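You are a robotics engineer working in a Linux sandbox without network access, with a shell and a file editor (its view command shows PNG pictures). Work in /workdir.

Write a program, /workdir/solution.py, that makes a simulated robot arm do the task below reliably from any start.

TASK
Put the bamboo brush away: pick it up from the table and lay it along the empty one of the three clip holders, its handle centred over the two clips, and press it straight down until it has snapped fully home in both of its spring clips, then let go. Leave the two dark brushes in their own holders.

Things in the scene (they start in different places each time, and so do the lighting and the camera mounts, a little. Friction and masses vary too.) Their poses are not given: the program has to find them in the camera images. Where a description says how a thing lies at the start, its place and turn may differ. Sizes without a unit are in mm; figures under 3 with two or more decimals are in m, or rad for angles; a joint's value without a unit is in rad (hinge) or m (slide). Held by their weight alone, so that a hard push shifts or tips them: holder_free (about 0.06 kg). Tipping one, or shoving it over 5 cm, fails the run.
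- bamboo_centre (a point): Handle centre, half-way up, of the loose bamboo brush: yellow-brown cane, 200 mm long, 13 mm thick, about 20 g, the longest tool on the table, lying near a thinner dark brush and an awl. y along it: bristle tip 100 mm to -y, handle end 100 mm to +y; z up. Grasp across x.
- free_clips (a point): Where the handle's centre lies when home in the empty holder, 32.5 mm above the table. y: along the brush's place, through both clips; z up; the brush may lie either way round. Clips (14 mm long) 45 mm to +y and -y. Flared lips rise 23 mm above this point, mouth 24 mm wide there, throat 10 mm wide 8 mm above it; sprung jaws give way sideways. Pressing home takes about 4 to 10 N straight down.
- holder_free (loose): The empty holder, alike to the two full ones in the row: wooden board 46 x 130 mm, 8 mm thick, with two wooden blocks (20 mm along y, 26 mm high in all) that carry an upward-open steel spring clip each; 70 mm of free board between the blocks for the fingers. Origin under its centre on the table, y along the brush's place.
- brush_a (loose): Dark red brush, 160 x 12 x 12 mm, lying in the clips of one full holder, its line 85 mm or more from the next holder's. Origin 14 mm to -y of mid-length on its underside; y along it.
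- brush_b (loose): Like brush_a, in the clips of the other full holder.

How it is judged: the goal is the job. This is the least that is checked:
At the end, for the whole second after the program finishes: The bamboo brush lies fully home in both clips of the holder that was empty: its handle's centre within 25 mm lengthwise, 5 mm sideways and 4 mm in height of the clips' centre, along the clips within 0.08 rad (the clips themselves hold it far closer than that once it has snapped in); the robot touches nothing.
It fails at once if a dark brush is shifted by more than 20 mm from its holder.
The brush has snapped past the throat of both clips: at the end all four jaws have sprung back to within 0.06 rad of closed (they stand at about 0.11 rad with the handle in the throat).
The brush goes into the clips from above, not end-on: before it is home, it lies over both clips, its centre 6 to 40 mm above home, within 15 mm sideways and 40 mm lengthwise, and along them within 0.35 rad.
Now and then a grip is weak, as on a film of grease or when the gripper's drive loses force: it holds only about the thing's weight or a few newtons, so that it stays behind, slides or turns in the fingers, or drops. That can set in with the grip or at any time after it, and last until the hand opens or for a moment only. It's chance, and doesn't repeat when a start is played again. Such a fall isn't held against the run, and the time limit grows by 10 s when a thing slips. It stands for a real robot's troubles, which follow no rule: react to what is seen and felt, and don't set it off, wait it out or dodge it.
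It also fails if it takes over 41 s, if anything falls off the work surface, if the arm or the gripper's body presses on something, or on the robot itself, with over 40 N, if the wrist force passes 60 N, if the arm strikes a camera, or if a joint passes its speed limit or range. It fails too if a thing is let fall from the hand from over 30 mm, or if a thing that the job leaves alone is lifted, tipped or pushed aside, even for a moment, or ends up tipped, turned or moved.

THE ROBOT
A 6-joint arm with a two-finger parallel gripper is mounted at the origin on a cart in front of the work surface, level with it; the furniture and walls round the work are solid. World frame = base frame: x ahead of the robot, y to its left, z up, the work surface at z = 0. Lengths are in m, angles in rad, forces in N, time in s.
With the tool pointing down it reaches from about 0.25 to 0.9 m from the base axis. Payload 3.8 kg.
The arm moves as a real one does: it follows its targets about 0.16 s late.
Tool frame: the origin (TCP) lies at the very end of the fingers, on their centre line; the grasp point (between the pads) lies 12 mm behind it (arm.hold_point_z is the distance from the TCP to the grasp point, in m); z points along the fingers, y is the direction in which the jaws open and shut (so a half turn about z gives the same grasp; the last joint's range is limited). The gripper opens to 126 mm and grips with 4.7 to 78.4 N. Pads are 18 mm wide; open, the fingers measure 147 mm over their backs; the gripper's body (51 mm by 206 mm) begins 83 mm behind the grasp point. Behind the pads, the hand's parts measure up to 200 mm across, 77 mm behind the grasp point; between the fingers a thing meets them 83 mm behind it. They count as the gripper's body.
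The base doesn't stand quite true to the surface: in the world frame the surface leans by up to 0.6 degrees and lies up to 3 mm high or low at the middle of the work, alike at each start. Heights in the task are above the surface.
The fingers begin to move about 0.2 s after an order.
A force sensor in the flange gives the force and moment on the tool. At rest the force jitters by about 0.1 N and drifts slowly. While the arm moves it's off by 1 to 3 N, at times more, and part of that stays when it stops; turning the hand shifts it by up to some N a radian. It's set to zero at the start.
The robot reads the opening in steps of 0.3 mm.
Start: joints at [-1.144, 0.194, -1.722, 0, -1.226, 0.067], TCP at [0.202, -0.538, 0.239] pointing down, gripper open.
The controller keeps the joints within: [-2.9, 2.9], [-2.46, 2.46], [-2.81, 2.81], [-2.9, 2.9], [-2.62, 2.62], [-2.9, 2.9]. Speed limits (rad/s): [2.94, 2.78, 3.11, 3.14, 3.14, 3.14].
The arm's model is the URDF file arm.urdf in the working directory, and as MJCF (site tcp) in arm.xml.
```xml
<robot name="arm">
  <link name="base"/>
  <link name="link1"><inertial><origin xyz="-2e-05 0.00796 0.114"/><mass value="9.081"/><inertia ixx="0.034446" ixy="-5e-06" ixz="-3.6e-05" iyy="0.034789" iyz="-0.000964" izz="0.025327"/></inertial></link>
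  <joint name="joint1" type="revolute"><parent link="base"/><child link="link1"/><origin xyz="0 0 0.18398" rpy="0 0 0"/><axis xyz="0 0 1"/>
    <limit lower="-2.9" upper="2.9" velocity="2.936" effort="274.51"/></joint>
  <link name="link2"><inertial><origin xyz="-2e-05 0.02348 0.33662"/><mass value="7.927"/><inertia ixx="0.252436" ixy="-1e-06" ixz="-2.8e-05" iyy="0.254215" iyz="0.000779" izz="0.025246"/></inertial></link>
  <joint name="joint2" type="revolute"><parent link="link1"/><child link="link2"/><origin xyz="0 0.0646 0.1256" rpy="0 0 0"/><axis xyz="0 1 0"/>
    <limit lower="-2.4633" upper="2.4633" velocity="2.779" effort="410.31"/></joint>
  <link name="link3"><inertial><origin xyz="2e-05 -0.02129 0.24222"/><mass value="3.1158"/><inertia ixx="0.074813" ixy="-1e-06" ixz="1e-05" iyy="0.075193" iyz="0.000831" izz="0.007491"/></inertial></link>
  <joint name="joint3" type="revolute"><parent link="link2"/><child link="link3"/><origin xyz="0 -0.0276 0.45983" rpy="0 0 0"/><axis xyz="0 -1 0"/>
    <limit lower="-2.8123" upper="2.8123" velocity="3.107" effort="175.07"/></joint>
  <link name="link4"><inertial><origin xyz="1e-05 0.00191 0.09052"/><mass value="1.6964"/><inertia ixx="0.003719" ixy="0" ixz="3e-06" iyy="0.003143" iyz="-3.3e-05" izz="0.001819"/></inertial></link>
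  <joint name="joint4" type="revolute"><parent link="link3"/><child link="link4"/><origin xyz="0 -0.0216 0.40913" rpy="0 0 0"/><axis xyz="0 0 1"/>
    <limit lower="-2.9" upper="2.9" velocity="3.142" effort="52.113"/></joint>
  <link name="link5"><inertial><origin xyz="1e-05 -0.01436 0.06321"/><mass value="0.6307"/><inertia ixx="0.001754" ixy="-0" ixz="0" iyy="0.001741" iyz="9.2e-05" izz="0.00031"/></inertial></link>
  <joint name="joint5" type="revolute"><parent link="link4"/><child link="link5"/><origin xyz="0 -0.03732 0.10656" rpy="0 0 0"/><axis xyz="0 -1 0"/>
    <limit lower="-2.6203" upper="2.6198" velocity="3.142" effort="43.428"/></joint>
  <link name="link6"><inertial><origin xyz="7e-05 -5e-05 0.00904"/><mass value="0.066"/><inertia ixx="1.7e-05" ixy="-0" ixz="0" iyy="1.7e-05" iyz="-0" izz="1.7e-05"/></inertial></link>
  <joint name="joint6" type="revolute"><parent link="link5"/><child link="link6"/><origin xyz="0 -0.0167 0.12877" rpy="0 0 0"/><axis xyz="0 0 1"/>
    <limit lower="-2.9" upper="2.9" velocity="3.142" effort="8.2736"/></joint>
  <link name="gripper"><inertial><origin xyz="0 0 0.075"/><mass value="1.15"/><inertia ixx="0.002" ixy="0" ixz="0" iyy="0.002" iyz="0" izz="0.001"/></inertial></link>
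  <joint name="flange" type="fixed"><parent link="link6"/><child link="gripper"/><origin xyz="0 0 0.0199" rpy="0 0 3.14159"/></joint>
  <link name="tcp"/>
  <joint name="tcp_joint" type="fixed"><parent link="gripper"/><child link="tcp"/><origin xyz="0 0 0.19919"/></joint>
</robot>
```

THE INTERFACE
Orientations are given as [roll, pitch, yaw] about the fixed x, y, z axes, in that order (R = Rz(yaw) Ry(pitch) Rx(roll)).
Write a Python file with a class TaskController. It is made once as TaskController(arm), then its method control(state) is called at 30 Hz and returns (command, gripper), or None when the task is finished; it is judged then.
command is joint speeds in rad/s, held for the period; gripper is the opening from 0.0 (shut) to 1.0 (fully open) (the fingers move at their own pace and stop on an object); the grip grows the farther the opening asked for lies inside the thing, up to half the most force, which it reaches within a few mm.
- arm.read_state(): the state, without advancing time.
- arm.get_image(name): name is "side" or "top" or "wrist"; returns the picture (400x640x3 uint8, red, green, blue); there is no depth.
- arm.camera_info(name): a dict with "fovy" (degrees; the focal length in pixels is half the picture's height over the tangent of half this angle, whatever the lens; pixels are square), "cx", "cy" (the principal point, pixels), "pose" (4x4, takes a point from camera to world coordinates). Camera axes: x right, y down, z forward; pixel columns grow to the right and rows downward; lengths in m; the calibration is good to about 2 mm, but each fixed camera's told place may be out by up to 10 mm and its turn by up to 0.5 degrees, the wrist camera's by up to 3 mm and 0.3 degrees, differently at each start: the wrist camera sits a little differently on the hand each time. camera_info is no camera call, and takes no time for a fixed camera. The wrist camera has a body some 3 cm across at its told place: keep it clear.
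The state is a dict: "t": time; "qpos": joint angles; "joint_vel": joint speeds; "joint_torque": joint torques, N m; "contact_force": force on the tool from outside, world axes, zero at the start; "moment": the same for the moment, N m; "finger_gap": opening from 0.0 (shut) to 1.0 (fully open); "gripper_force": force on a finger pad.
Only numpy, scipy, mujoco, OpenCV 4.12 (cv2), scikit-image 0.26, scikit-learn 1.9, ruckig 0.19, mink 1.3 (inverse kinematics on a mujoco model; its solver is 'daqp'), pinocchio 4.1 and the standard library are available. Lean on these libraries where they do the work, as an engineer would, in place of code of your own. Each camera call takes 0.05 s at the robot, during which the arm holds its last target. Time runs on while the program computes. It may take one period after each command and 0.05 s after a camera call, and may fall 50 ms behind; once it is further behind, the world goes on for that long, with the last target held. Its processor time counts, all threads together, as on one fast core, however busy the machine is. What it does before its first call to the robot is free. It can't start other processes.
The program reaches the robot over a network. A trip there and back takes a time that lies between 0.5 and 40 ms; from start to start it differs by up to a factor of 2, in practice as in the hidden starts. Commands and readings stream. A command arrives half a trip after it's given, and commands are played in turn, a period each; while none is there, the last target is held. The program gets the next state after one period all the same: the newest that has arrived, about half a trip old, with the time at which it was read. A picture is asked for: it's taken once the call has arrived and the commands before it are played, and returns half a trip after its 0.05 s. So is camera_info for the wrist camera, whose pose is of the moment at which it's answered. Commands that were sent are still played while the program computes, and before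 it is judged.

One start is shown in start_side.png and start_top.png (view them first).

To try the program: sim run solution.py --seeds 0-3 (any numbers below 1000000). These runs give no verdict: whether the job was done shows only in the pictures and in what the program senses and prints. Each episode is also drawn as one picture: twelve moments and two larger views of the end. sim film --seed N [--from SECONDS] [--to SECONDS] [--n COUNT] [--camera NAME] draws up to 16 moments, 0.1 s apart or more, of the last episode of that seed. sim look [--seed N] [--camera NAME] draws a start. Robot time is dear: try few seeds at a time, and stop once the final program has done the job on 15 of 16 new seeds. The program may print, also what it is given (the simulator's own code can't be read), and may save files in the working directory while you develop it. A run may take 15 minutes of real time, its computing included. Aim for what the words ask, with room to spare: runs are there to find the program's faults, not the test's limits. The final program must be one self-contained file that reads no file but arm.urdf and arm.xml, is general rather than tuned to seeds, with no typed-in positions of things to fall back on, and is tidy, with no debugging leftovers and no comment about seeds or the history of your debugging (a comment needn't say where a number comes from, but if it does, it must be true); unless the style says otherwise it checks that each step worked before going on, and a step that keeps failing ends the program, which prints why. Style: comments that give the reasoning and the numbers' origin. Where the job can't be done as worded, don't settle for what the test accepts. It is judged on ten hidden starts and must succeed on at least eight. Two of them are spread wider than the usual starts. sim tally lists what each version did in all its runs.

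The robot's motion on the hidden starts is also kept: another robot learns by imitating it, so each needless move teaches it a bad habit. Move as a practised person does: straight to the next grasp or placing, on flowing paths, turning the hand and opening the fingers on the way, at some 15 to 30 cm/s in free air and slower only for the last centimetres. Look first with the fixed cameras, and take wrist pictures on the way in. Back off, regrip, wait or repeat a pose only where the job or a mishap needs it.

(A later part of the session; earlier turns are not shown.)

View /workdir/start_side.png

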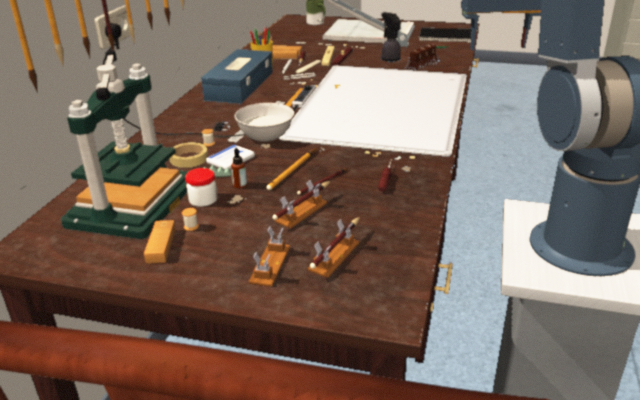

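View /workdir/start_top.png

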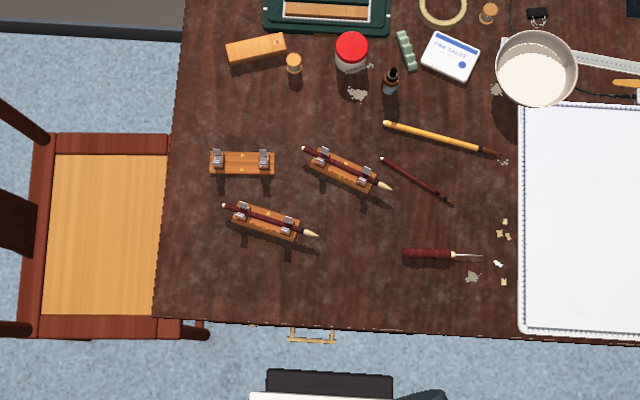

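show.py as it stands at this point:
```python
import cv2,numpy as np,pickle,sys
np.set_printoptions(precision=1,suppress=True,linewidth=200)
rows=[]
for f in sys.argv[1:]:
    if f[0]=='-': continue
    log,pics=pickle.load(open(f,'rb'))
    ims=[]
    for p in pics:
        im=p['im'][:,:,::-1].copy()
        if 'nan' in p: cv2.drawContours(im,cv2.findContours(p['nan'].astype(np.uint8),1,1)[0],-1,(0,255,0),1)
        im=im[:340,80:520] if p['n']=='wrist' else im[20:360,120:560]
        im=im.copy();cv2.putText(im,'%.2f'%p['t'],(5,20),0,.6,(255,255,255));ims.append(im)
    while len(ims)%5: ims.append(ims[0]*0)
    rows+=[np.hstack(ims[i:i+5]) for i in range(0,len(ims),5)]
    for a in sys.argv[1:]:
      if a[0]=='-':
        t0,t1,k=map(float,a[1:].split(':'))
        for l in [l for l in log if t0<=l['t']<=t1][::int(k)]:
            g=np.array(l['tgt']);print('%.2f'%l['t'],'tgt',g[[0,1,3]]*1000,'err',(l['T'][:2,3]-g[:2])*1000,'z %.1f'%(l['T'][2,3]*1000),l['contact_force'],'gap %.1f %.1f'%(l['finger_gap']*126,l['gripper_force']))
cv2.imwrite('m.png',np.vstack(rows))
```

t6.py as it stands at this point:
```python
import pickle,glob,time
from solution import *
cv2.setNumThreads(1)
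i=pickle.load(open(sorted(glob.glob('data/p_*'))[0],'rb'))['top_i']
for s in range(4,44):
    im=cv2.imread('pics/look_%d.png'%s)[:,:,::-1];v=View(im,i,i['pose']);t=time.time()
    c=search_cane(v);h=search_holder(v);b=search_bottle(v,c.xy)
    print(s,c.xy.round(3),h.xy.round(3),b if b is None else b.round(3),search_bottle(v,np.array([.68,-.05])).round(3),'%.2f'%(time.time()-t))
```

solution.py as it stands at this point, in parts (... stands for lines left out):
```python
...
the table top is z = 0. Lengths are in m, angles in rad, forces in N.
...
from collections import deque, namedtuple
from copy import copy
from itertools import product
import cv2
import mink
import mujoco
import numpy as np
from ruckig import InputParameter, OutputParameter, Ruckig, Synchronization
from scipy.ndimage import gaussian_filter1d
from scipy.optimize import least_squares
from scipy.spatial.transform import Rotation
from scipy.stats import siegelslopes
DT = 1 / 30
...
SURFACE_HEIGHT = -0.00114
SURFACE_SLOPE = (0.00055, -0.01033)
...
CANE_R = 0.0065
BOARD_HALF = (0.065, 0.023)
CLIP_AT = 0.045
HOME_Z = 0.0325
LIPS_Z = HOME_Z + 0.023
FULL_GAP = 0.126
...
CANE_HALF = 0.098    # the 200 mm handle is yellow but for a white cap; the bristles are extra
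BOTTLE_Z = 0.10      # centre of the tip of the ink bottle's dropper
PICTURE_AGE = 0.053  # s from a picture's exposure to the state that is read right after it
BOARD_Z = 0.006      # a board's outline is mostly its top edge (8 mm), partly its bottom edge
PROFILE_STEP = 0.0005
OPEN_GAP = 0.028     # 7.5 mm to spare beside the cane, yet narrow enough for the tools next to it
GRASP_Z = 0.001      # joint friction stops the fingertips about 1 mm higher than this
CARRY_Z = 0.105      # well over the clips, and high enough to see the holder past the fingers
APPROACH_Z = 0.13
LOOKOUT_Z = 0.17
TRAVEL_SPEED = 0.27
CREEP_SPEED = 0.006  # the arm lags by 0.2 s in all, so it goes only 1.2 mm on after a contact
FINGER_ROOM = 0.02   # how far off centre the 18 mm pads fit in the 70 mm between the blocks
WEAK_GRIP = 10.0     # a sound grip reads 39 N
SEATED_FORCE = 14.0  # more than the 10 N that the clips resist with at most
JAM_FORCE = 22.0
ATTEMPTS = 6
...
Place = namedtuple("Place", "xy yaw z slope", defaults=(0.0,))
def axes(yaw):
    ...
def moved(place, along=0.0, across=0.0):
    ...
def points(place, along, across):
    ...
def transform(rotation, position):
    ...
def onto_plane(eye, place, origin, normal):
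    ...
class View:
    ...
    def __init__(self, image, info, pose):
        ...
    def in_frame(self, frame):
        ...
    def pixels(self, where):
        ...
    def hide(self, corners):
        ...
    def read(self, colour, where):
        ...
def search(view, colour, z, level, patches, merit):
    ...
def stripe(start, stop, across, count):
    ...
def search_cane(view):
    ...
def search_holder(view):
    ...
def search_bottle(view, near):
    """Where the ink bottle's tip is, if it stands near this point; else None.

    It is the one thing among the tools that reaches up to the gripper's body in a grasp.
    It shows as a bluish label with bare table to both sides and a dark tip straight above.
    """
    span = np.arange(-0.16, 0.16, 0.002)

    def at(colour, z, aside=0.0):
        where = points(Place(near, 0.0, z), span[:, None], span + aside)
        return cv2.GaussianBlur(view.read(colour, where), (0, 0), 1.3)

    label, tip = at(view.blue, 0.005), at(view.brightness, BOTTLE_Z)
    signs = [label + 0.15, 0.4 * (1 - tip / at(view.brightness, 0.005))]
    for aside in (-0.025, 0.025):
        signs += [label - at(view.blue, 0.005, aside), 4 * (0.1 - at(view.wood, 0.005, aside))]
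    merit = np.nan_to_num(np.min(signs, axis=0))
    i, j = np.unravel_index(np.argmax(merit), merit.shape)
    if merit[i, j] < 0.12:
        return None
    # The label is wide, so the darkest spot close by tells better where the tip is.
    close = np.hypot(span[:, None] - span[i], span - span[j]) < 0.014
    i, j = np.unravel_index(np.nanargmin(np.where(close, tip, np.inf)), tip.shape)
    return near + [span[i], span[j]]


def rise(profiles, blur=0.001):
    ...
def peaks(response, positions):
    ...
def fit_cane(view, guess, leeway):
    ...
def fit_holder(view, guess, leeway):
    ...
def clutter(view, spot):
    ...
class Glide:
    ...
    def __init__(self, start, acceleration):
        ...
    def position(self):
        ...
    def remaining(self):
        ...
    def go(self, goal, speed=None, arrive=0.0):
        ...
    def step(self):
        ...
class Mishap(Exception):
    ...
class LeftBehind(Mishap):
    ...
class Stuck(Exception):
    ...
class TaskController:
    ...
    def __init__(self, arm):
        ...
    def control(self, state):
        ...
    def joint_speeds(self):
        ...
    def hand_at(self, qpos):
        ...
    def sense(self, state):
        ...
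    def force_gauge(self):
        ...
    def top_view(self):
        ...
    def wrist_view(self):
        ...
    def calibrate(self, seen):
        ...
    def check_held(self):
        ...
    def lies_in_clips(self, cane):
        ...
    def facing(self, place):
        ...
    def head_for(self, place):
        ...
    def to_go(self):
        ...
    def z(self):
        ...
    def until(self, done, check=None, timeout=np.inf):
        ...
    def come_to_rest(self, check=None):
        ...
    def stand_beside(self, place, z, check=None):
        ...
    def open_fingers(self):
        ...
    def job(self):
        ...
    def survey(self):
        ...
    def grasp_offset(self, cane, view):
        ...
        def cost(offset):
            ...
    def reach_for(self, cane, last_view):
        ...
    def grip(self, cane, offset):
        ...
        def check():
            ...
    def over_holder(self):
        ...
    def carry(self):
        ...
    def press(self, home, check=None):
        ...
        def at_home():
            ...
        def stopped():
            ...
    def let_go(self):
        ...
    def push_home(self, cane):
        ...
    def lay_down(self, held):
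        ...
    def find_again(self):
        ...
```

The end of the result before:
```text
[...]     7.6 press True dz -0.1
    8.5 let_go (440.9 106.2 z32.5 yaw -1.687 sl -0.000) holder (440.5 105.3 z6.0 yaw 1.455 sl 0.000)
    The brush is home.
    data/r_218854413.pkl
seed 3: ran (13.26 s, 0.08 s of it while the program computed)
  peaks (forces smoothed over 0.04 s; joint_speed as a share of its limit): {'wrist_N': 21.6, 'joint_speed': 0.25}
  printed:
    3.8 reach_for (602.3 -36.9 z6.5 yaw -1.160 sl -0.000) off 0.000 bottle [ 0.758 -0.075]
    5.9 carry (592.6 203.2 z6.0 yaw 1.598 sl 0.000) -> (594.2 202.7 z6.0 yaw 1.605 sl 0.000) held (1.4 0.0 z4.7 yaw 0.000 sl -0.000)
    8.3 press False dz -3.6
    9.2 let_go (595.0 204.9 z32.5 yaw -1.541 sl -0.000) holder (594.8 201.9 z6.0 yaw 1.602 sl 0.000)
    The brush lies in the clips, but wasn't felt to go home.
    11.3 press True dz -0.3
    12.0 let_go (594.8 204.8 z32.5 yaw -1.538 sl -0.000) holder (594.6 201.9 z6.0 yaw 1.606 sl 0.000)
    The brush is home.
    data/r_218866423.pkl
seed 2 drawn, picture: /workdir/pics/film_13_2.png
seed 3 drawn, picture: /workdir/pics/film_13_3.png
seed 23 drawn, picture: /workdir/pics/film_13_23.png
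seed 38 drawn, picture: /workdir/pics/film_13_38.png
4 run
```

```bash
cd /workdir; python show.py data/r_218866423.pkl -5.5:12:3;  python show.py data/r_218850401.pkl -6.8:8.4:1; python show.py $(grep -o 'data/r_.*pkl' out.txt)
```

View /workdir/m.png

View /workdir/pics/film_13_3.png

```text
5.50 tgt [595.6 149.8 105. ] err [  2.  -53.4] z 108.8 [-0.1 -1.1 -1.4] gap 12.7 39.2
5.60 tgt [594.9 174.1 105. ] err [  2.2 -50.9] z 109.1 [ 0.3 -1.1 -0.9] gap 12.7 39.2
5.70 tgt [594.1 191.4 104.7] err [  2.3 -42. ] z 108.9 [-0.2  0.8 -0. ] gap 12.7 39.2
5.80 tgt [593.4 200.7 100.5] err [  2.4 -28.5] z 108.8 [-0.  -0.5 -1.2] gap 12.7 39.2
5.96 tgt [593.3 203.1  92.2] err [ 1. -9.] z 106.1 [ 1.1 -0.4 -0.6] gap 12.7 39.2
6.06 tgt [593.7 203.3  82.2] err [-1.5 -5.3] z 101.8 [-1.1 -0.9  0.7] gap 12.7 39.2
6.16 tgt [594.1 204.   72.2] err [-0.3 -3.6] z 93.7 [ 0.3 -1.4  0. ] gap 12.7 39.2
6.26 tgt [594.1 204.   62.2] err [ 1.7 -2. ] z 83.5 [ 0.3  0.  -0.4] gap 12.7 39.2
6.36 tgt [594.1 204.   53.7] err [ 3.8 -0.5] z 73.7 [ 0.6 -0.  -1. ] gap 12.7 39.2
6.46 tgt [594.1 204.   49.5] err [ 3.6 -0.1] z 63.6 [ 1.  -0.7 -0.4] gap 12.7 39.2
6.56 tgt [594.1 204.   45.6] err [ 1.6 -0.2] z 54.9 [-0.2 -0.5 -0.7] gap 12.7 39.2
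6.66 tgt [594.1 204.   41.6] err [ 1.  -0.1] z 49.9 [ 0.1 -0.1 -0.4] gap 12.7 39.2
6.76 tgt [594.1 204.   37.6] err [1.3 0.3] z 46.3 [ 0.4 -0.4 -0.2] gap 12.7 39.2
6.86 tgt [594.1 204.   33.6] err [1.7 0.5] z 42.9 [-1.  -0.8  6.2] gap 12.7 39.2
6.96 tgt [594.1 204.   30.4] err [1.6 0.6] z 38.8 [-0.5 -0.4  2.1] gap 12.7 39.2
7.06 tgt [594.1 204.   29.6] err [1.2 0.5] z 34.4 [ 1.  -1.1  2.3] gap 12.7 39.2
7.16 tgt [594.1 204.   29. ] err [0.9 0.4] z 31.5 [ 1.2 -0.9  1.5] gap 12.7 39.2
7.26 tgt [594.1 204.   28.4] err [0.8 0.4] z 30.4 [ 1.3 -1.   0.6] gap 12.7 39.2
7.36 tgt [594.1 204.   27.8] err [0.6 0.3] z 29.7 [ 0.2 -0.9 -1.3] gap 12.7 39.2
7.46 tgt [594.1 204.   27.2] err [0.5 0.3] z 29.0 [-0.2 -0.9 -1.6] gap 12.7 39.2
7.56 tgt [594.1 204.   26.6] err [0.6 0.3] z 28.5 [ 0.4 -1.  -1.6] gap 12.7 39.2
7.66 tgt [594.1 204.   26. ] err [0.7 0.3] z 27.9 [ 0.3 -0.9 -0.9] gap 12.7 39.2
7.76 tgt [594.1 204.   25.4] err [0.8 0.4] z 27.5 [-0.2 -1.1  2.2] gap 12.7 26.3
7.86 tgt [594.1 204.   24.8] err [0.9 0.4] z 27.0 [-0.7 -1.   1.8] gap 12.7 25.0
7.96 tgt [594.1 204.   24.2] err [1.  0.5] z 26.4 [-0.4 -1.1  1.9] gap 12.7 25.0
8.06 tgt [594.1 204.   23.6] err [1.1 0.5] z 25.8 [-0.4 -1.   2. ] gap 12.7 25.0
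8.16 tgt [594.1 204.   23.3] err [1.1 0.6] z 25.1 [ 1.  -0.9  1.4] gap 12.7 25.0
8.26 tgt [594.1 204.   23.3] err [1.  0.5] z 24.5 [ 0.6 -0.6  1.7] gap 12.7 25.0
8.36 tgt [594.1 204.   23.6] err [0.9 0.5] z 24.2 [ 1.  -0.8  1.3] gap 12.7 25.0
8.46 tgt [594.1 204.   25.2] err [0.9 0.5] z 24.2 [ 0.9 -0.9  1.3] gap 12.7 25.0
8.56 tgt [594.1 204.   25.3] err [0.7 0.4] z 24.1 [ 0.3 -1.1 -1.3] gap 15.2 0.0
8.66 tgt [594.1 204.   26.3] err [0.8 0.4] z 24.1 [ 0.4 -0.7 -0.6] gap 26.2 0.0
8.76 tgt [594.1 204.   33.5] err [0.8 0.4] z 24.1 [ 0.4 -0.6 -0.7] gap 27.9 0.0
8.86 tgt [594.1 204.   47.5] err [-0.8  0.1] z 24.6 [ 0.3 -0.8 -2.2] gap 27.9 0.0
8.96 tgt [594.1 204.   62.7] err [-3.5 -1.1] z 31.6 [ 1.1 -0.9 -1.9] gap 27.9 0.0
9.06 tgt [594.1 204.   72.8] err [-4.2 -1.6] z 46.0 [ 0.1  0.2 -1.3] gap 27.9 0.0
9.16 tgt [594.1 204.   75.4] err [-0.9 -0.5] z 63.1 [ 0.2 -0.8 -0.3] gap 27.9 0.0
9.31 tgt [594.7 204.6  75.5] err [1.4 0. ] z 76.2 [-0.  -0.6 -0.1] gap 27.9 0.0
9.41 tgt [595.  204.9  75.5] err [ 0.2 -0.7] z 76.6 [-0.  -0.6 -1.4] gap 27.9 0.0
9.51 tgt [595.  204.9  75.5] err [ 0.5 -0.6] z 77.2 [ 0.5 -0.8 -0.9] gap 20.4 0.0
9.61 tgt [595.  204.9  75.5] err [ 1.2 -0.3] z 77.8 [ 0.1 -1.  -0.7] gap 3.7 0.0
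9.71 tgt [595.  204.9  73.1] err [1.3 0.3] z 78.0 [ 0.  -0.9 -0.6] gap 0.6 0.0
9.81 tgt [595.  204.9  66.7] err [1.2 0.7] z 78.0 [ 0.1 -0.9 -0.5] gap 0.6 0.0
9.91 tgt [595.  204.9  61.7] err [0.5 0.5] z 75.6 [-0.5 -1.3  0.4] gap 0.6 0.0
10.01 tgt [595.  204.9  58. ] err [2.2 1.3] z 70.1 [ 0.3 -0.8 -0.5] gap 0.6 0.0
10.11 tgt [595.  204.9  54. ] err [3.  1.7] z 64.7 [ 0.5 -0.3 -0.8] gap 0.6 0.0
10.21 tgt [595.  204.9  50. ] err [2.1 1.4] z 59.5 [ 0.1 -0.9 -0.6] gap 0.6 0.0
10.31 tgt [595.  204.9  46. ] err [1.1 1. ] z 54.8 [-0.5 -1.2 -0.6] gap 0.6 0.0
10.41 tgt [595.  204.9  42.2] err [0.8 1. ] z 50.5 [-0.1 -0.4 -1.3] gap 0.6 0.0
10.51 tgt [595.  204.9  40.9] err [0.7 1. ] z 46.4 [-0.3 -0.6  0.1] gap 0.6 0.0
10.61 tgt [595.  204.9  40.3] err [0.4 0.9] z 43.1 [ 0.4 -0.7 -0.9] gap 0.6 0.0
10.71 tgt [595.  204.9  39.7] err [0.3 0.9] z 41.7 [ 0.4 -1.  -0.8] gap 0.6 0.0
10.81 tgt [595.  204.9  39.1] err [0.6 1. ] z 41.2 [ 0.3 -0.9 -0.6] gap 0.6 0.0
10.91 tgt [595.  204.9  38.5] err [0.7 1.1] z 40.7 [ 0.4 -0.9 -0.1] gap 0.6 0.0
11.01 tgt [595.  204.9  37.9] err [0.6 1.1] z 40.1 [ 0.6 -0.5 -0.6] gap 0.6 0.0
11.11 tgt [595.  204.9  37.3] err [0.6 1. ] z 39.4 [ 0.3 -0.9 -0.4] gap 0.6 0.0
11.21 tgt [595.  204.9  36.7] err [0.5 1. ] z 38.7 [-0.4 -0.9  4.8] gap 0.6 2.8
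11.31 tgt [595.  204.9  36.1] err [0.6 1. ] z 38.7 [-2.1 -1.4 12.1] gap 0.6 6.3
11.41 tgt [595.  204.9  36.6] err [0.6 1. ] z 38.6 [-3.2 -1.5 18. ] gap 0.6 9.3
11.51 tgt [595.  204.9  43.1] err [0.6 1. ] z 38.6 [-3.9 -1.7 20.5] gap 0.6 10.6
11.61 tgt [595.  204.9  55.6] err [0.6 1. ] z 38.6 [-3.8 -1.6 20.7] gap 0.6 10.6
11.71 tgt [595.  204.9  68.1] err [-0.9  0.4] z 40.4 [ 0.7  0.1 -0.8] gap 0.6 0.0
11.81 tgt [595.  204.9  74.6] err [-4.5 -1.3] z 49.4 [-1.3 -0.8 -2.9] gap 0.6 0.0
11.91 tgt [595.  204.9  75.5] err [-0.6  0.1] z 69.6 [ 1.  -0.8 -0.7] gap 0.6 0.0
6.80 tgt [428.4  44.4  44.1] err [0.1 0.1] z 51.8 [-0.2 -0.  -1. ] gap 12.7 39.2
6.83 tgt [428.4  44.4  42.8] err [0.3 0.2] z 50.4 [-0.4  0.6 -0.5] gap 12.7 39.2
6.87 tgt [428.4  44.4  41.4] err [0.5 0.3] z 49.2 [-0.5  1.3 -0. ] gap 12.7 39.2
6.90 tgt [428.4  44.4  40.1] err [0.9 0.1] z 48.0 [-0.4  0.4 -0.3] gap 12.7 39.2
6.93 tgt [428.4  44.4  38.8] err [1.1 0.1] z 46.9 [-0.8  0.4  0.6] gap 12.7 39.2
6.97 tgt [428.4  44.4  37.4] err [1.3 0.1] z 45.7 [-0.1  0.5  2.6] gap 12.7 39.2
7.00 tgt [428.4  44.4  36.1] err [1.4 0.2] z 44.6 [0.  0.1 5.8] gap 12.7 39.2
7.03 tgt [428.4  44.4  34.8] err [1.6 0.2] z 43.4 [-1.  -0.  10.2] gap 12.7 39.2
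7.07 tgt [428.4  44.4  33.4] err [1.7 0.3] z 42.1 [-1.5 -0.3  3.5] gap 12.7 39.2
7.10 tgt [428.4  44.4  32.1] err [1.7 0.3] z 40.8 [-1.3 -0.1  3.3] gap 12.7 39.2
7.13 tgt [428.4  44.4  31. ] err [1.6 0.3] z 39.4 [-0.9  0.4  2.7] gap 12.7 39.2
7.17 tgt [428.4  44.4  30.3] err [1.5 0.3] z 38.0 [-0.6  1.1  3.1] gap 12.7 39.2
7.20 tgt [428.4  44.4  30. ] err [1.4 0.3] z 36.5 [0.1 0.8 2.8] gap 12.7 39.2
7.23 tgt [428.4  44.4  29.8] err [1.3 0.3] z 35.1 [-0.5  0.9  2.6] gap 12.7 39.2
7.27 tgt [428.4  44.4  29.6] err [1.2 0.3] z 33.8 [-0.1  0.3  2.4] gap 12.7 39.2
7.30 tgt [428.4  44.4  29.4] err [1.  0.3] z 32.7 [0.3 0.9 2.2] gap 12.7 39.2
7.33 tgt [428.4  44.4  29.2] err [0.9 0.3] z 31.8 [0.6 0.5 2.2] gap 12.7 39.2
7.37 tgt [428.4  44.4  29. ] err [0.9 0.3] z 31.2 [0.7 0.1 2.1] gap 12.7 39.2
7.40 tgt [428.4  44.4  28.8] err [0.8 0.3] z 30.7 [ 0.4 -0.2  2.3] gap 12.7 39.2
7.43 tgt [428.4  44.4  28.6] err [0.9 0.3] z 30.4 [ 0.4 -0.3  1.5] gap 12.7 39.2
7.47 tgt [428.4  44.4  28.4] err [0.8 0.3] z 30.1 [-0.1  0.   0.5] gap 12.7 39.2
7.50 tgt [428.4  44.4  28.2] err [0.7 0.3] z 29.9 [-0.3 -0.2  0.3] gap 12.7 39.2
7.53 tgt [428.4  44.4  28. ] err [0.7 0.3] z 29.7 [-0.5 -0.1  0.3] gap 12.7 39.2
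7.57 tgt [428.4  44.4  27.8] err [0.6 0.3] z 29.5 [-0.8 -0.1 -0.3] gap 12.7 39.2
7.60 tgt [428.4  44.4  27.6] err [0.6 0.3] z 29.3 [-0.2 -0.2 -0.1] gap 12.7 39.2
7.63 tgt [428.4  44.4  27.4] err [0.6 0.3] z 29.1 [-0.6 -0.1  0.1] gap 12.7 39.2
7.67 tgt [428.4  44.4  27.2] err [0.7 0.3] z 28.9 [-0.4  0.   0.2] gap 12.7 39.2
7.70 tgt [428.4  44.4  27. ] err [0.7 0.3] z 28.7 [-0.4 -0.5  0.2] gap 12.7 39.2
7.73 tgt [428.4  44.4  26.8] err [0.8 0.4] z 28.5 [-0.6  0.1  0.1] gap 12.7 39.2
7.77 tgt [428.4  44.4  26.6] err [0.8 0.4] z 28.4 [-0.2  0.3 -0. ] gap 12.7 39.2
7.80 tgt [428.4  44.4  26.4] err [0.8 0.4] z 28.2 [-0.2  0.1  0.3] gap 12.7 39.2
7.83 tgt [428.4  44.4  26.2] err [0.8 0.4] z 28.0 [-0.6  0.2  0.1] gap 12.7 39.2
7.87 tgt [428.4  44.4  26. ] err [0.9 0.4] z 27.9 [-2.9  0.1 11.4] gap 12.7 39.2
7.90 tgt [428.4  44.4  25.8] err [0.9 0.4] z 27.8 [-5.2  3.6 20.6] gap 12.7 39.2
7.93 tgt [428.4  44.4  25.9] err [0.9 0.4] z 27.8 [-6.4  4.8 24.7] gap 12.7 39.2
7.97 tgt [428.4  44.4  26.4] err [0.9 0.4] z 27.8 [-7.1  5.1 27.2] gap 12.7 39.2
8.00 tgt [428.4  44.4  27.1] err [0.9 0.4] z 27.8 [-7.1  4.8 29.7] gap 12.7 39.2
8.03 tgt [428.4  44.4  27.9] err [0.9 0.4] z 27.8 [-7.6  4.8 30.7] gap 12.7 39.2
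8.07 tgt [428.4  44.4  28.5] err [0.9 0.4] z 27.8 [-7.3  5.1 30.9] gap 12.7 39.2
8.10 tgt [428.4  44.4  28.8] err [0.9 0.4] z 27.8 [-7.5  5.1 31. ] gap 12.7 39.2
8.13 tgt [428.4  44.4  28.8] err [0.6 0.2] z 27.4 [-2.7 -0.2 -1.4] gap 15.2 0.0
8.17 tgt [428.4  44.4  28.9] err [0.9 0.2] z 27.6 [0.9 0.5 1.5] gap 20.1 0.0
8.20 tgt [428.4  44.4  29.1] err [0.7 0.1] z 27.4 [-1.9  0.1 -0.3] gap 24.2 0.0
8.23 tgt [428.4  44.4  29.9] err [0.9 0.2] z 27.5 [-0.   0.1  1. ] gap 26.2 0.0
8.27 tgt [428.4  44.4  31.3] err [0.7 0.1] z 27.5 [-1.4 -0.5 -0.1] gap 27.0 0.0
8.30 tgt [428.4  44.4  33.7] err [0.8 0.1] z 27.5 [-0.5 -0.2  0.3] gap 27.6 0.0
8.33 tgt [428.4  44.4  37. ] err [0.8 0.1] z 27.5 [-0.9 -0.4 -0.3] gap 27.9 0.0
8.37 tgt [428.4  44.4  41.1] err [0.8 0.1] z 27.5 [-0.1  0.3 -0.5] gap 27.9 0.0
8.40 tgt [428.4  44.4  45.7] err [0.2 0. ] z 27.9 [-0.1  0.  -1. ] gap 27.9 0.0
```

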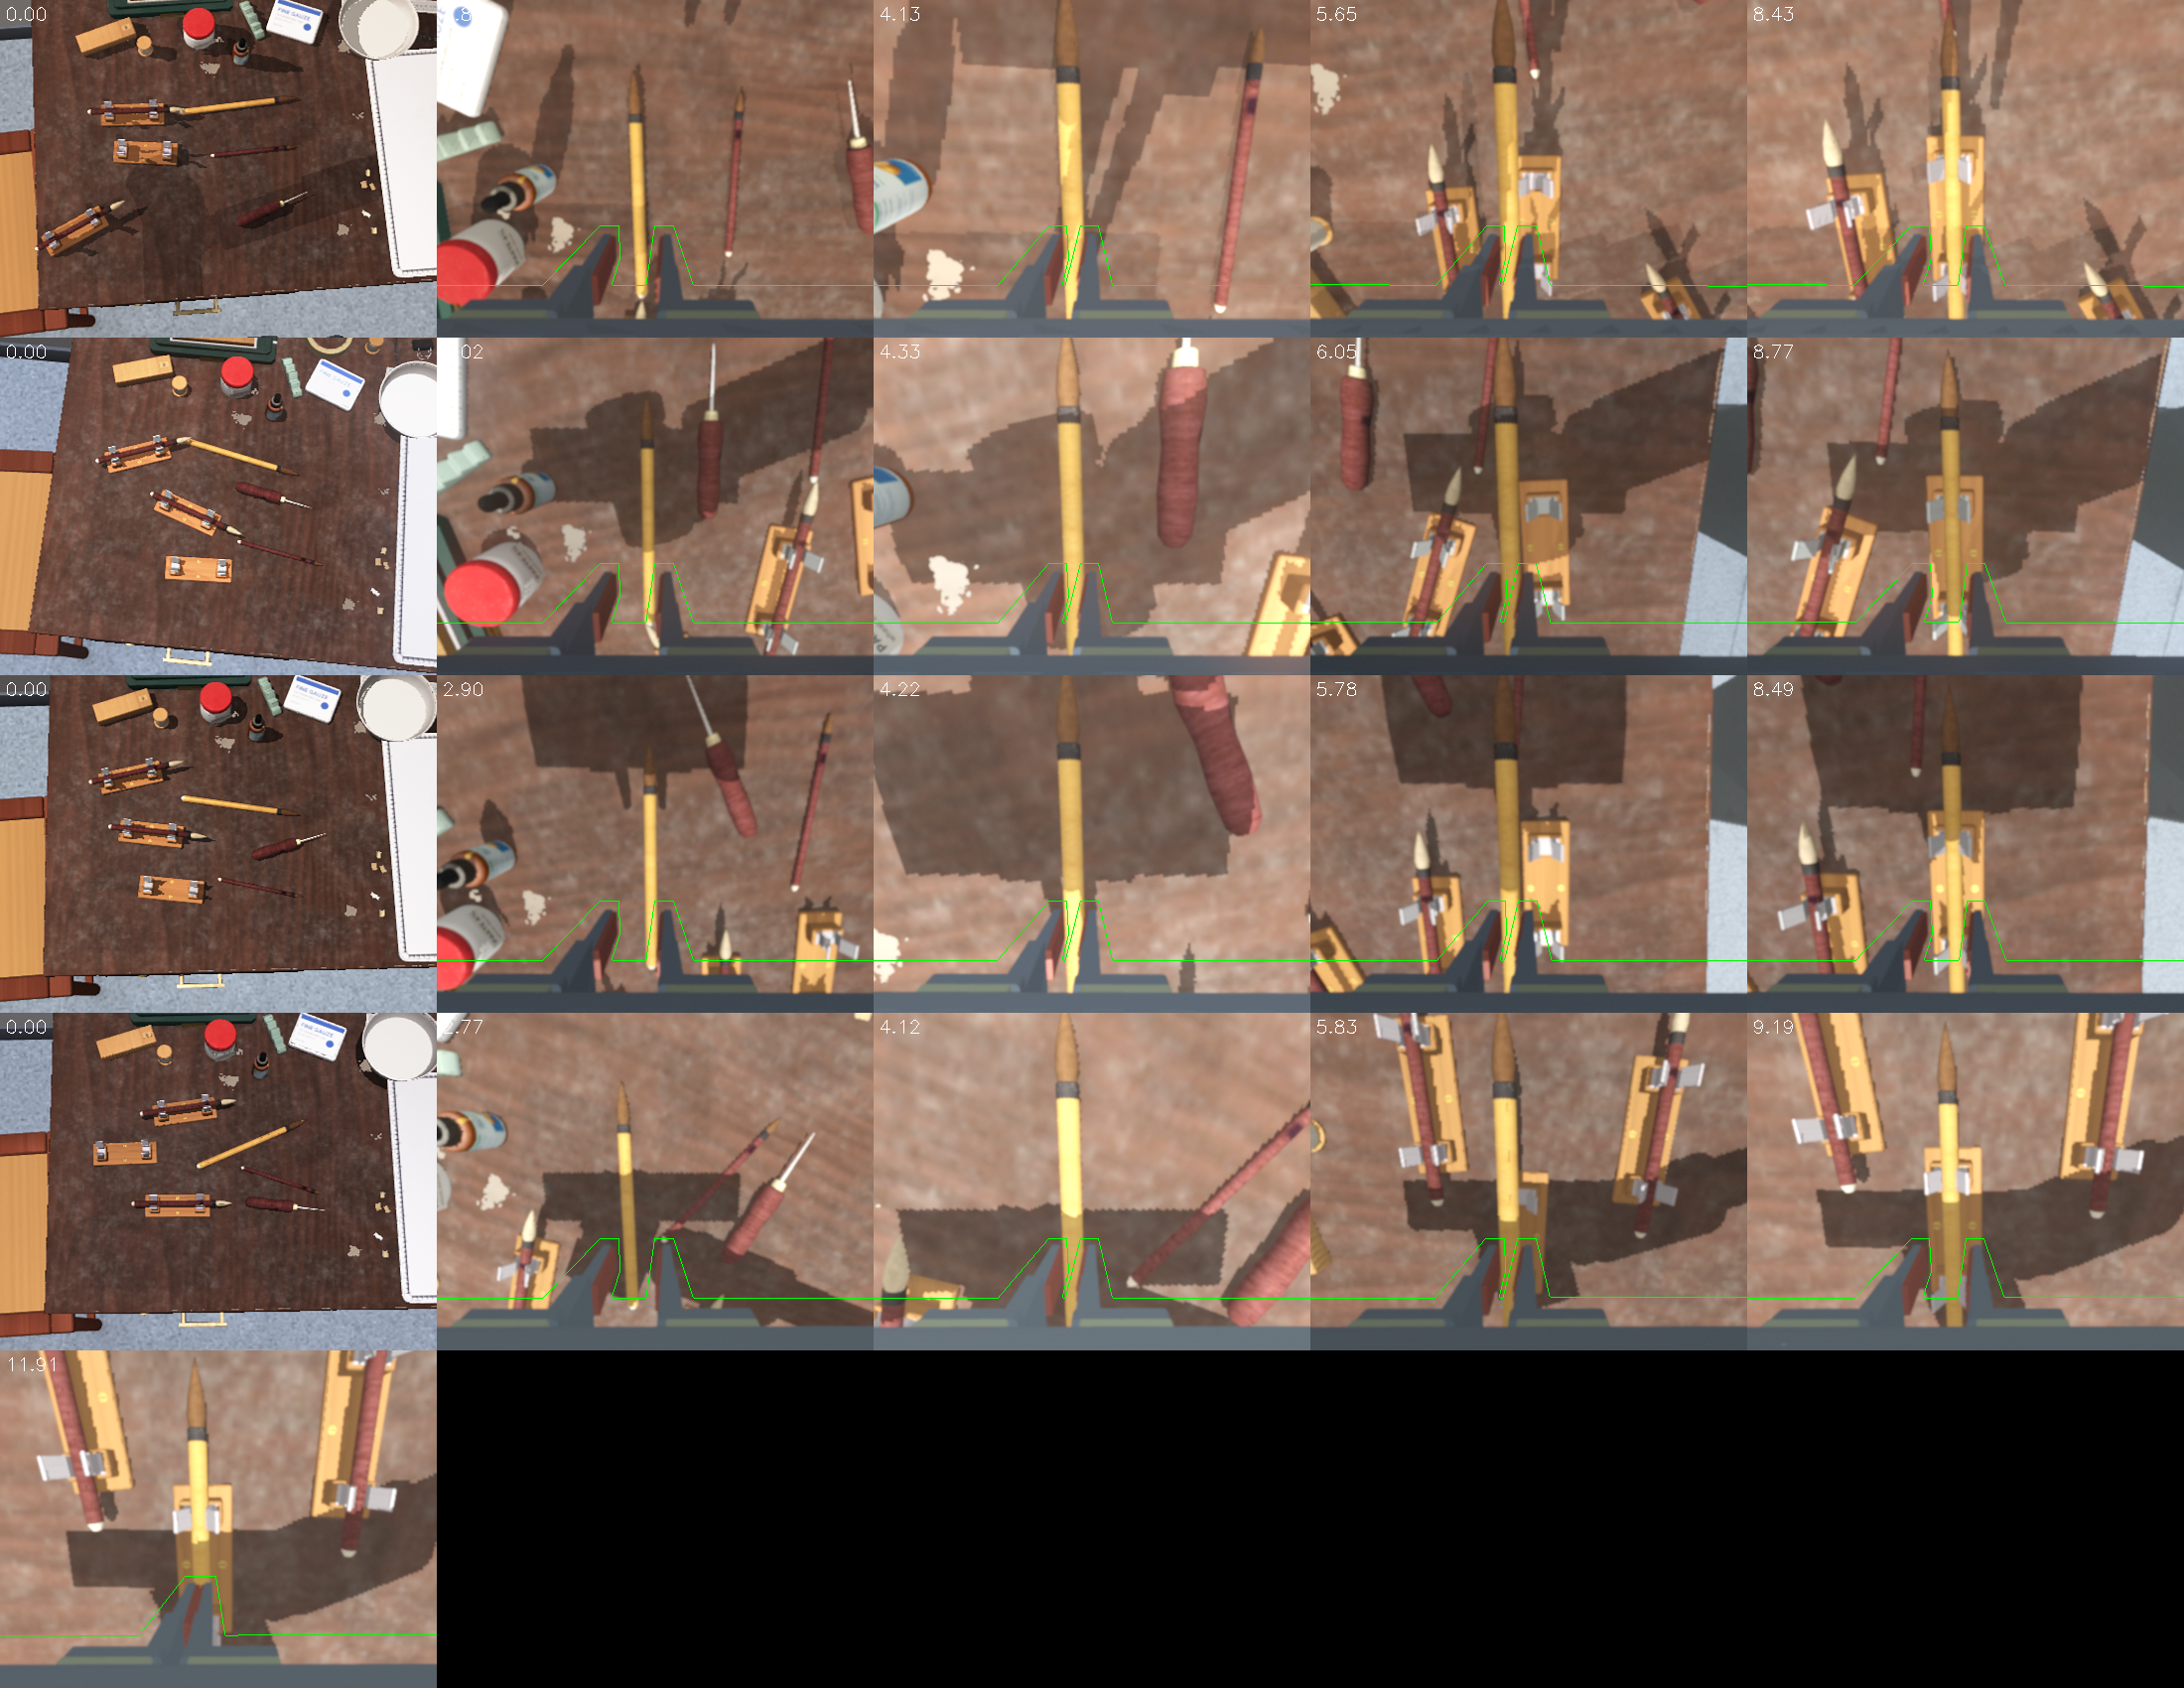

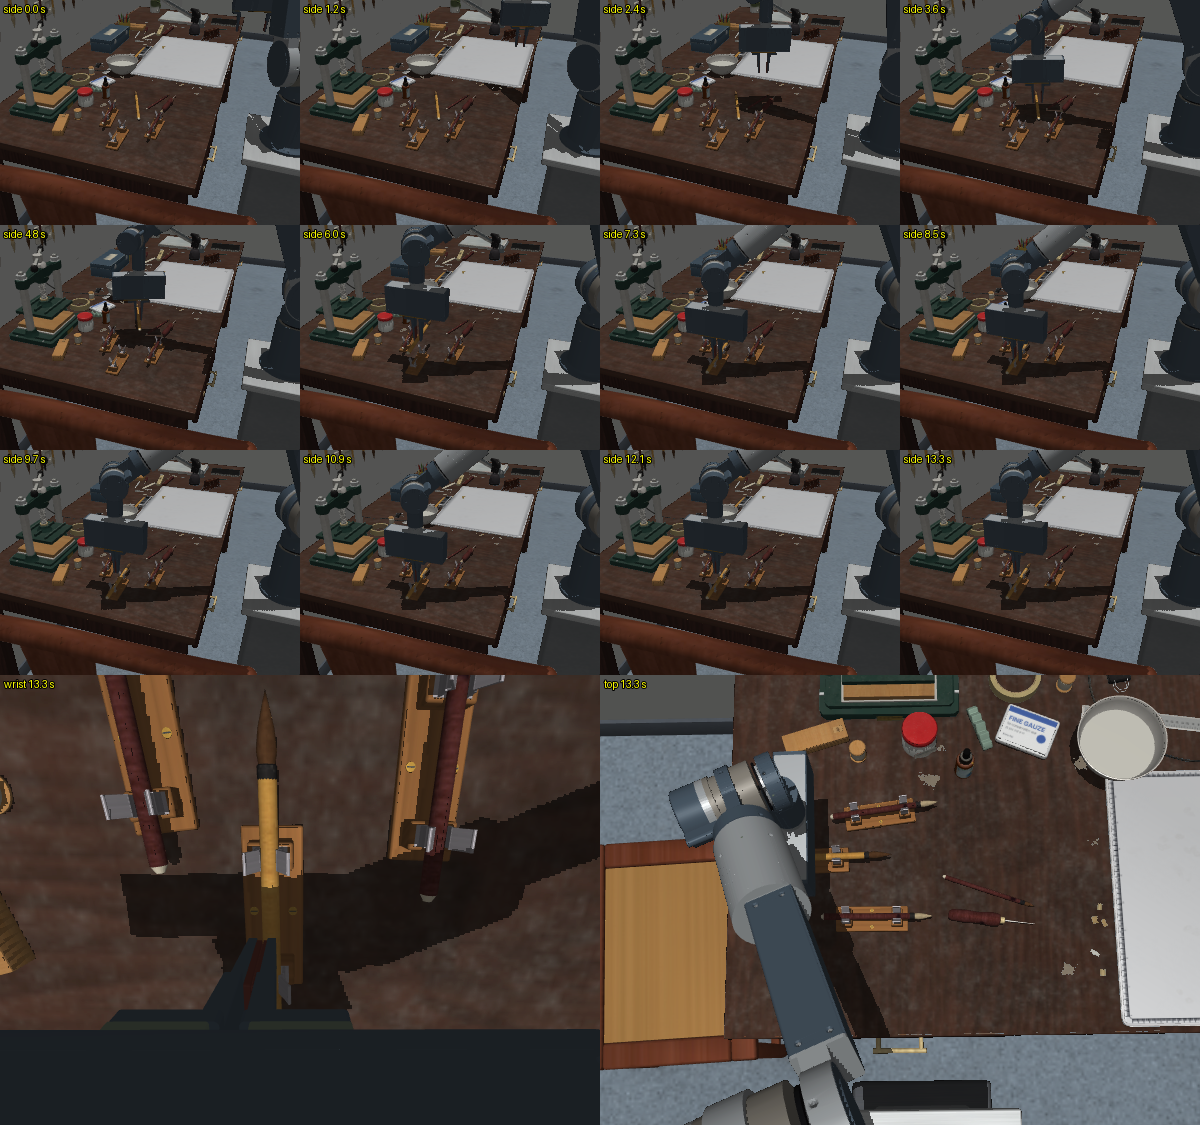

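```bash
cd /workdir; python - <<'E'
s=open('solution.py').read()
a=s.index('    label, tip = at(view.blue, 0.005)');b=s.index('    i, j = np.unravel_index(np.argmax(merit)')
s=s[:a]+'''    # Each sign is scaled to be 1 where it is just good enough.
    label, tip = at(view.blue, 0.005), at(view.brightness, BOTTLE_Z)
    signs = [(label + 0.15) / 0.1, (1 - tip / at(view.brightness, 0.005)) / 0.25]
    for side in (-1, 1):
        signs += [(label - at(view.blue, 0.005, side * 0.025)) / 0.1,
                  (0.1 - at(view.wood, 0.005, side * 0.025)) / 0.03,
                  (1 - tip / at(view.brightness, BOTTLE_Z, side * 0.012)) / 0.1,
                  -at(view.blue, BOTTLE_Z, side * 0.018) / 0.06,
                  (0.1 - at(view.wood, BOTTLE_Z, side * 0.018)) / 0.03]
    merit = np.nan_to_num(np.min(signs, axis=0))
'''+s[b:].replace("merit[i, j] < 0.12","merit[i, j] < 1")
open('solution.py','w').write(s)
open('soltmp.py','w').write(s.replace("    if merit[i, j] < 1:","    print('%.2f'%merit[i,j],end=' ')\n    if merit[i, j] < 1:"))
E
cat > t6.py <<'E'
import pickle,glob,time
from soltmp import *
cv2.setNumThreads(1)
i=pickle.load(open(sorted(glob.glob('data/p_*'))[0],'rb'))['top_i']
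for s in range(4,44):
    im=cv2.imread('pics/look_%d.png'%s)[:,:,::-1];v=View(im,i,i['pose']);t=time.time()
    R=[search_bottle(v,np.array(p)) for p in ([.68,-.05],[.5,-.17],[.5,.05])]
    print(s,[b if b is None else b.round(3) for b in R],'%.2f'%(time.time()-t))
import glob
for f in sorted(glob.glob('data/r_*'))[-9:]:
    log,p=pickle.load(open(f,'rb'));p=p[1];v=View(p['im'],i,i['pose']);v.projection=p['P'];v.wood[p['nan']]=np.nan;v.cane[p['nan']]=np.nan
    l=min(log,key=lambda l:abs(l['t']-p['t']-.8));c=fit_cane(v,Place(np.array(l['tgt'][:2]),l['tgt'][2],CANE_R),.02)
    w=v.read(v.wood,points(c,np.linspace(-.013,.013,9)[:,None],np.r_[-.026:-.011:8j,.011:.026:8j]))
    print([round(clutter(v,moved(c,o)),2) for o in np.linspace(-.038,.038,9)],np.nanpercentile(w,[1,10,50,99]).round(3),np.isnan(w).mean())
E
python t6.py | sed 's/np.float64//g;s/array//g'
```

```text
1.61 0.85 0.96 4 [([ 0.714, -0.05 ]), None, None] 0.16
1.55 0.90 0.79 5 [([ 0.72 , -0.062]), None, None] 0.16
1.78 0.70 0.72 6 [([ 0.734, -0.072]), None, None] 0.16
1.71 0.80 0.60 7 [([ 0.744, -0.052]), None, None] 0.16
1.38 0.98 0.70 8 [([ 0.728, -0.044]), None, None] 0.16
1.54 0.70 0.94 9 [([ 0.714, -0.106]), None, None] 0.16
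1.70 0.70 0.36 10 [([ 0.736, -0.022]), None, None] 0.19
1.82 0.37 0.63 11 [([ 0.706, -0.082]), None, None] 0.19
1.81 0.75 0.76 12 [([ 0.718, -0.068]), None, None] 0.19
1.76 0.65 0.46 13 [([ 0.75 , -0.078]), None, None] 0.14
1.78 0.65 0.95 14 [([ 0.712, -0.074]), None, None] 0.19
1.61 0.78 0.56 15 [([ 0.722, -0.094]), None, None] 0.19
1.62 0.83 0.68 16 [([ 0.726, -0.086]), None, None] 0.11
1.43 0.79 0.46 17 [([ 0.744, -0.076]), None, None] 0.16
1.64 0.65 0.83 18 [([ 0.716, -0.096]), None, None] 0.14
1.76 0.88 0.54 19 [([ 0.718, -0.066]), None, None] 0.16
1.80 0.34 0.43 20 [([ 0.73 , -0.054]), None, None] 0.17
1.69 0.81 0.66 21 [([ 0.706, -0.062]), None, None] 0.16
1.67 0.39 0.60 22 [([ 0.702, -0.082]), None, None] 0.16
1.57 0.52 0.44 23 [([ 0.738, -0.038]), None, None] 0.16
1.77 0.79 0.53 24 [([ 0.738, -0.086]), None, None] 0.16
1.75 0.54 1.07 25 [([ 0.738, -0.04 ]), None, ([0.386, 0.138])] 0.17
1.88 0.78 0.68 26 [([ 0.716, -0.078]), None, None] 0.19
1.75 0.79 0.54 27 [([ 0.732, -0.062]), None, None] 0.18
1.90 0.70 0.72 28 [([ 0.734, -0.036]), None, None] 0.14
1.63 0.40 0.51 29 [([ 0.704, -0.08 ]), None, None] 0.16
1.95 0.80 0.66 30 [([ 0.73 , -0.082]), None, None] 0.17
1.59 0.93 0.89 31 [([ 0.734, -0.046]), None, None] 0.16
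1.94 0.83 0.57 32 [([ 0.728, -0.046]), None, None] 0.17
2.01 0.46 0.87 33 [([ 0.686, -0.104]), None, None] 0.17
1.47 0.81 0.30 34 [([ 0.746, -0.066]), None, None] 0.17
1.68 0.76 0.87 35 [([ 0.726, -0.064]), None, None] 0.17
1.52 0.65 0.60 36 [([ 0.706, -0.096]), None, None] 0.19
1.64 0.75 0.48 37 [([ 0.716, -0.076]), None, None] 0.20
1.65 0.51 0.81 38 [([ 0.7  , -0.104]), None, None] 0.19
1.75 0.87 0.44 39 [([ 0.74 , -0.082]), None, None] 0.08
1.85 0.54 1.09 40 [([ 0.7  , -0.122]), None, ([0.444, 0.082])] 0.11
1.70 0.31 0.75 41 [([ 0.702, -0.072]), None, None] 0.11
1.75 0.61 0.88 42 [([ 0.7  , -0.082]), None, None] 0.11
1.44 0.89 0.30 43 [([ 0.734, -0.072]), None, None] 0.10
[(0.0), (0.0), (0.0), (0.0), (0.0), (0.0), (0.0), (0.0), (0.0)] [0.041 0.045 0.05  0.061] 0.0
[(0.0), (0.0), (0.0), (0.0), (0.0), (0.0), (0.0), (0.0), (0.0)] [0.029 0.032 0.04  0.048] 0.05555555555555555
[(0.0), (0.0), (0.0), (0.0), (0.0), (0.0), (0.0), (0.0), (0.0)] [0.041 0.046 0.051 0.061] 0.0
[(0.0), (0.0), (0.0), (0.0), (0.0), (0.0), (0.0), (0.0), (0.0)] [0.043 0.045 0.05  0.057] 0.05555555555555555
[(0.0), (0.0), (0.0), (0.0), (0.0), (0.0), (0.0), (0.0), (0.0)] [0.029 0.036 0.045 0.058] 0.05555555555555555
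[(0.0), (0.0), (0.0), (0.0), (0.0), (0.0), (0.0), (0.0), (0.0)] [0.042 0.045 0.05  0.061] 0.05555555555555555
[(0.0), (0.0), (0.0), (0.0), (0.0), (0.0), (0.0), (0.0), (0.0)] [0.041 0.046 0.051 0.062] 0.0
[(0.0), (0.0), (0.0), (0.0), (0.0), (0.0), (0.0), (0.0), (0.0)] [0.037 0.04  0.047 0.054] 0.0
[(0.0), (0.0), (0.0), (0.0), (0.0), (0.0), (0.0), (0.0), (0.0)] [0.031 0.034 0.038 0.046] 0.0
```

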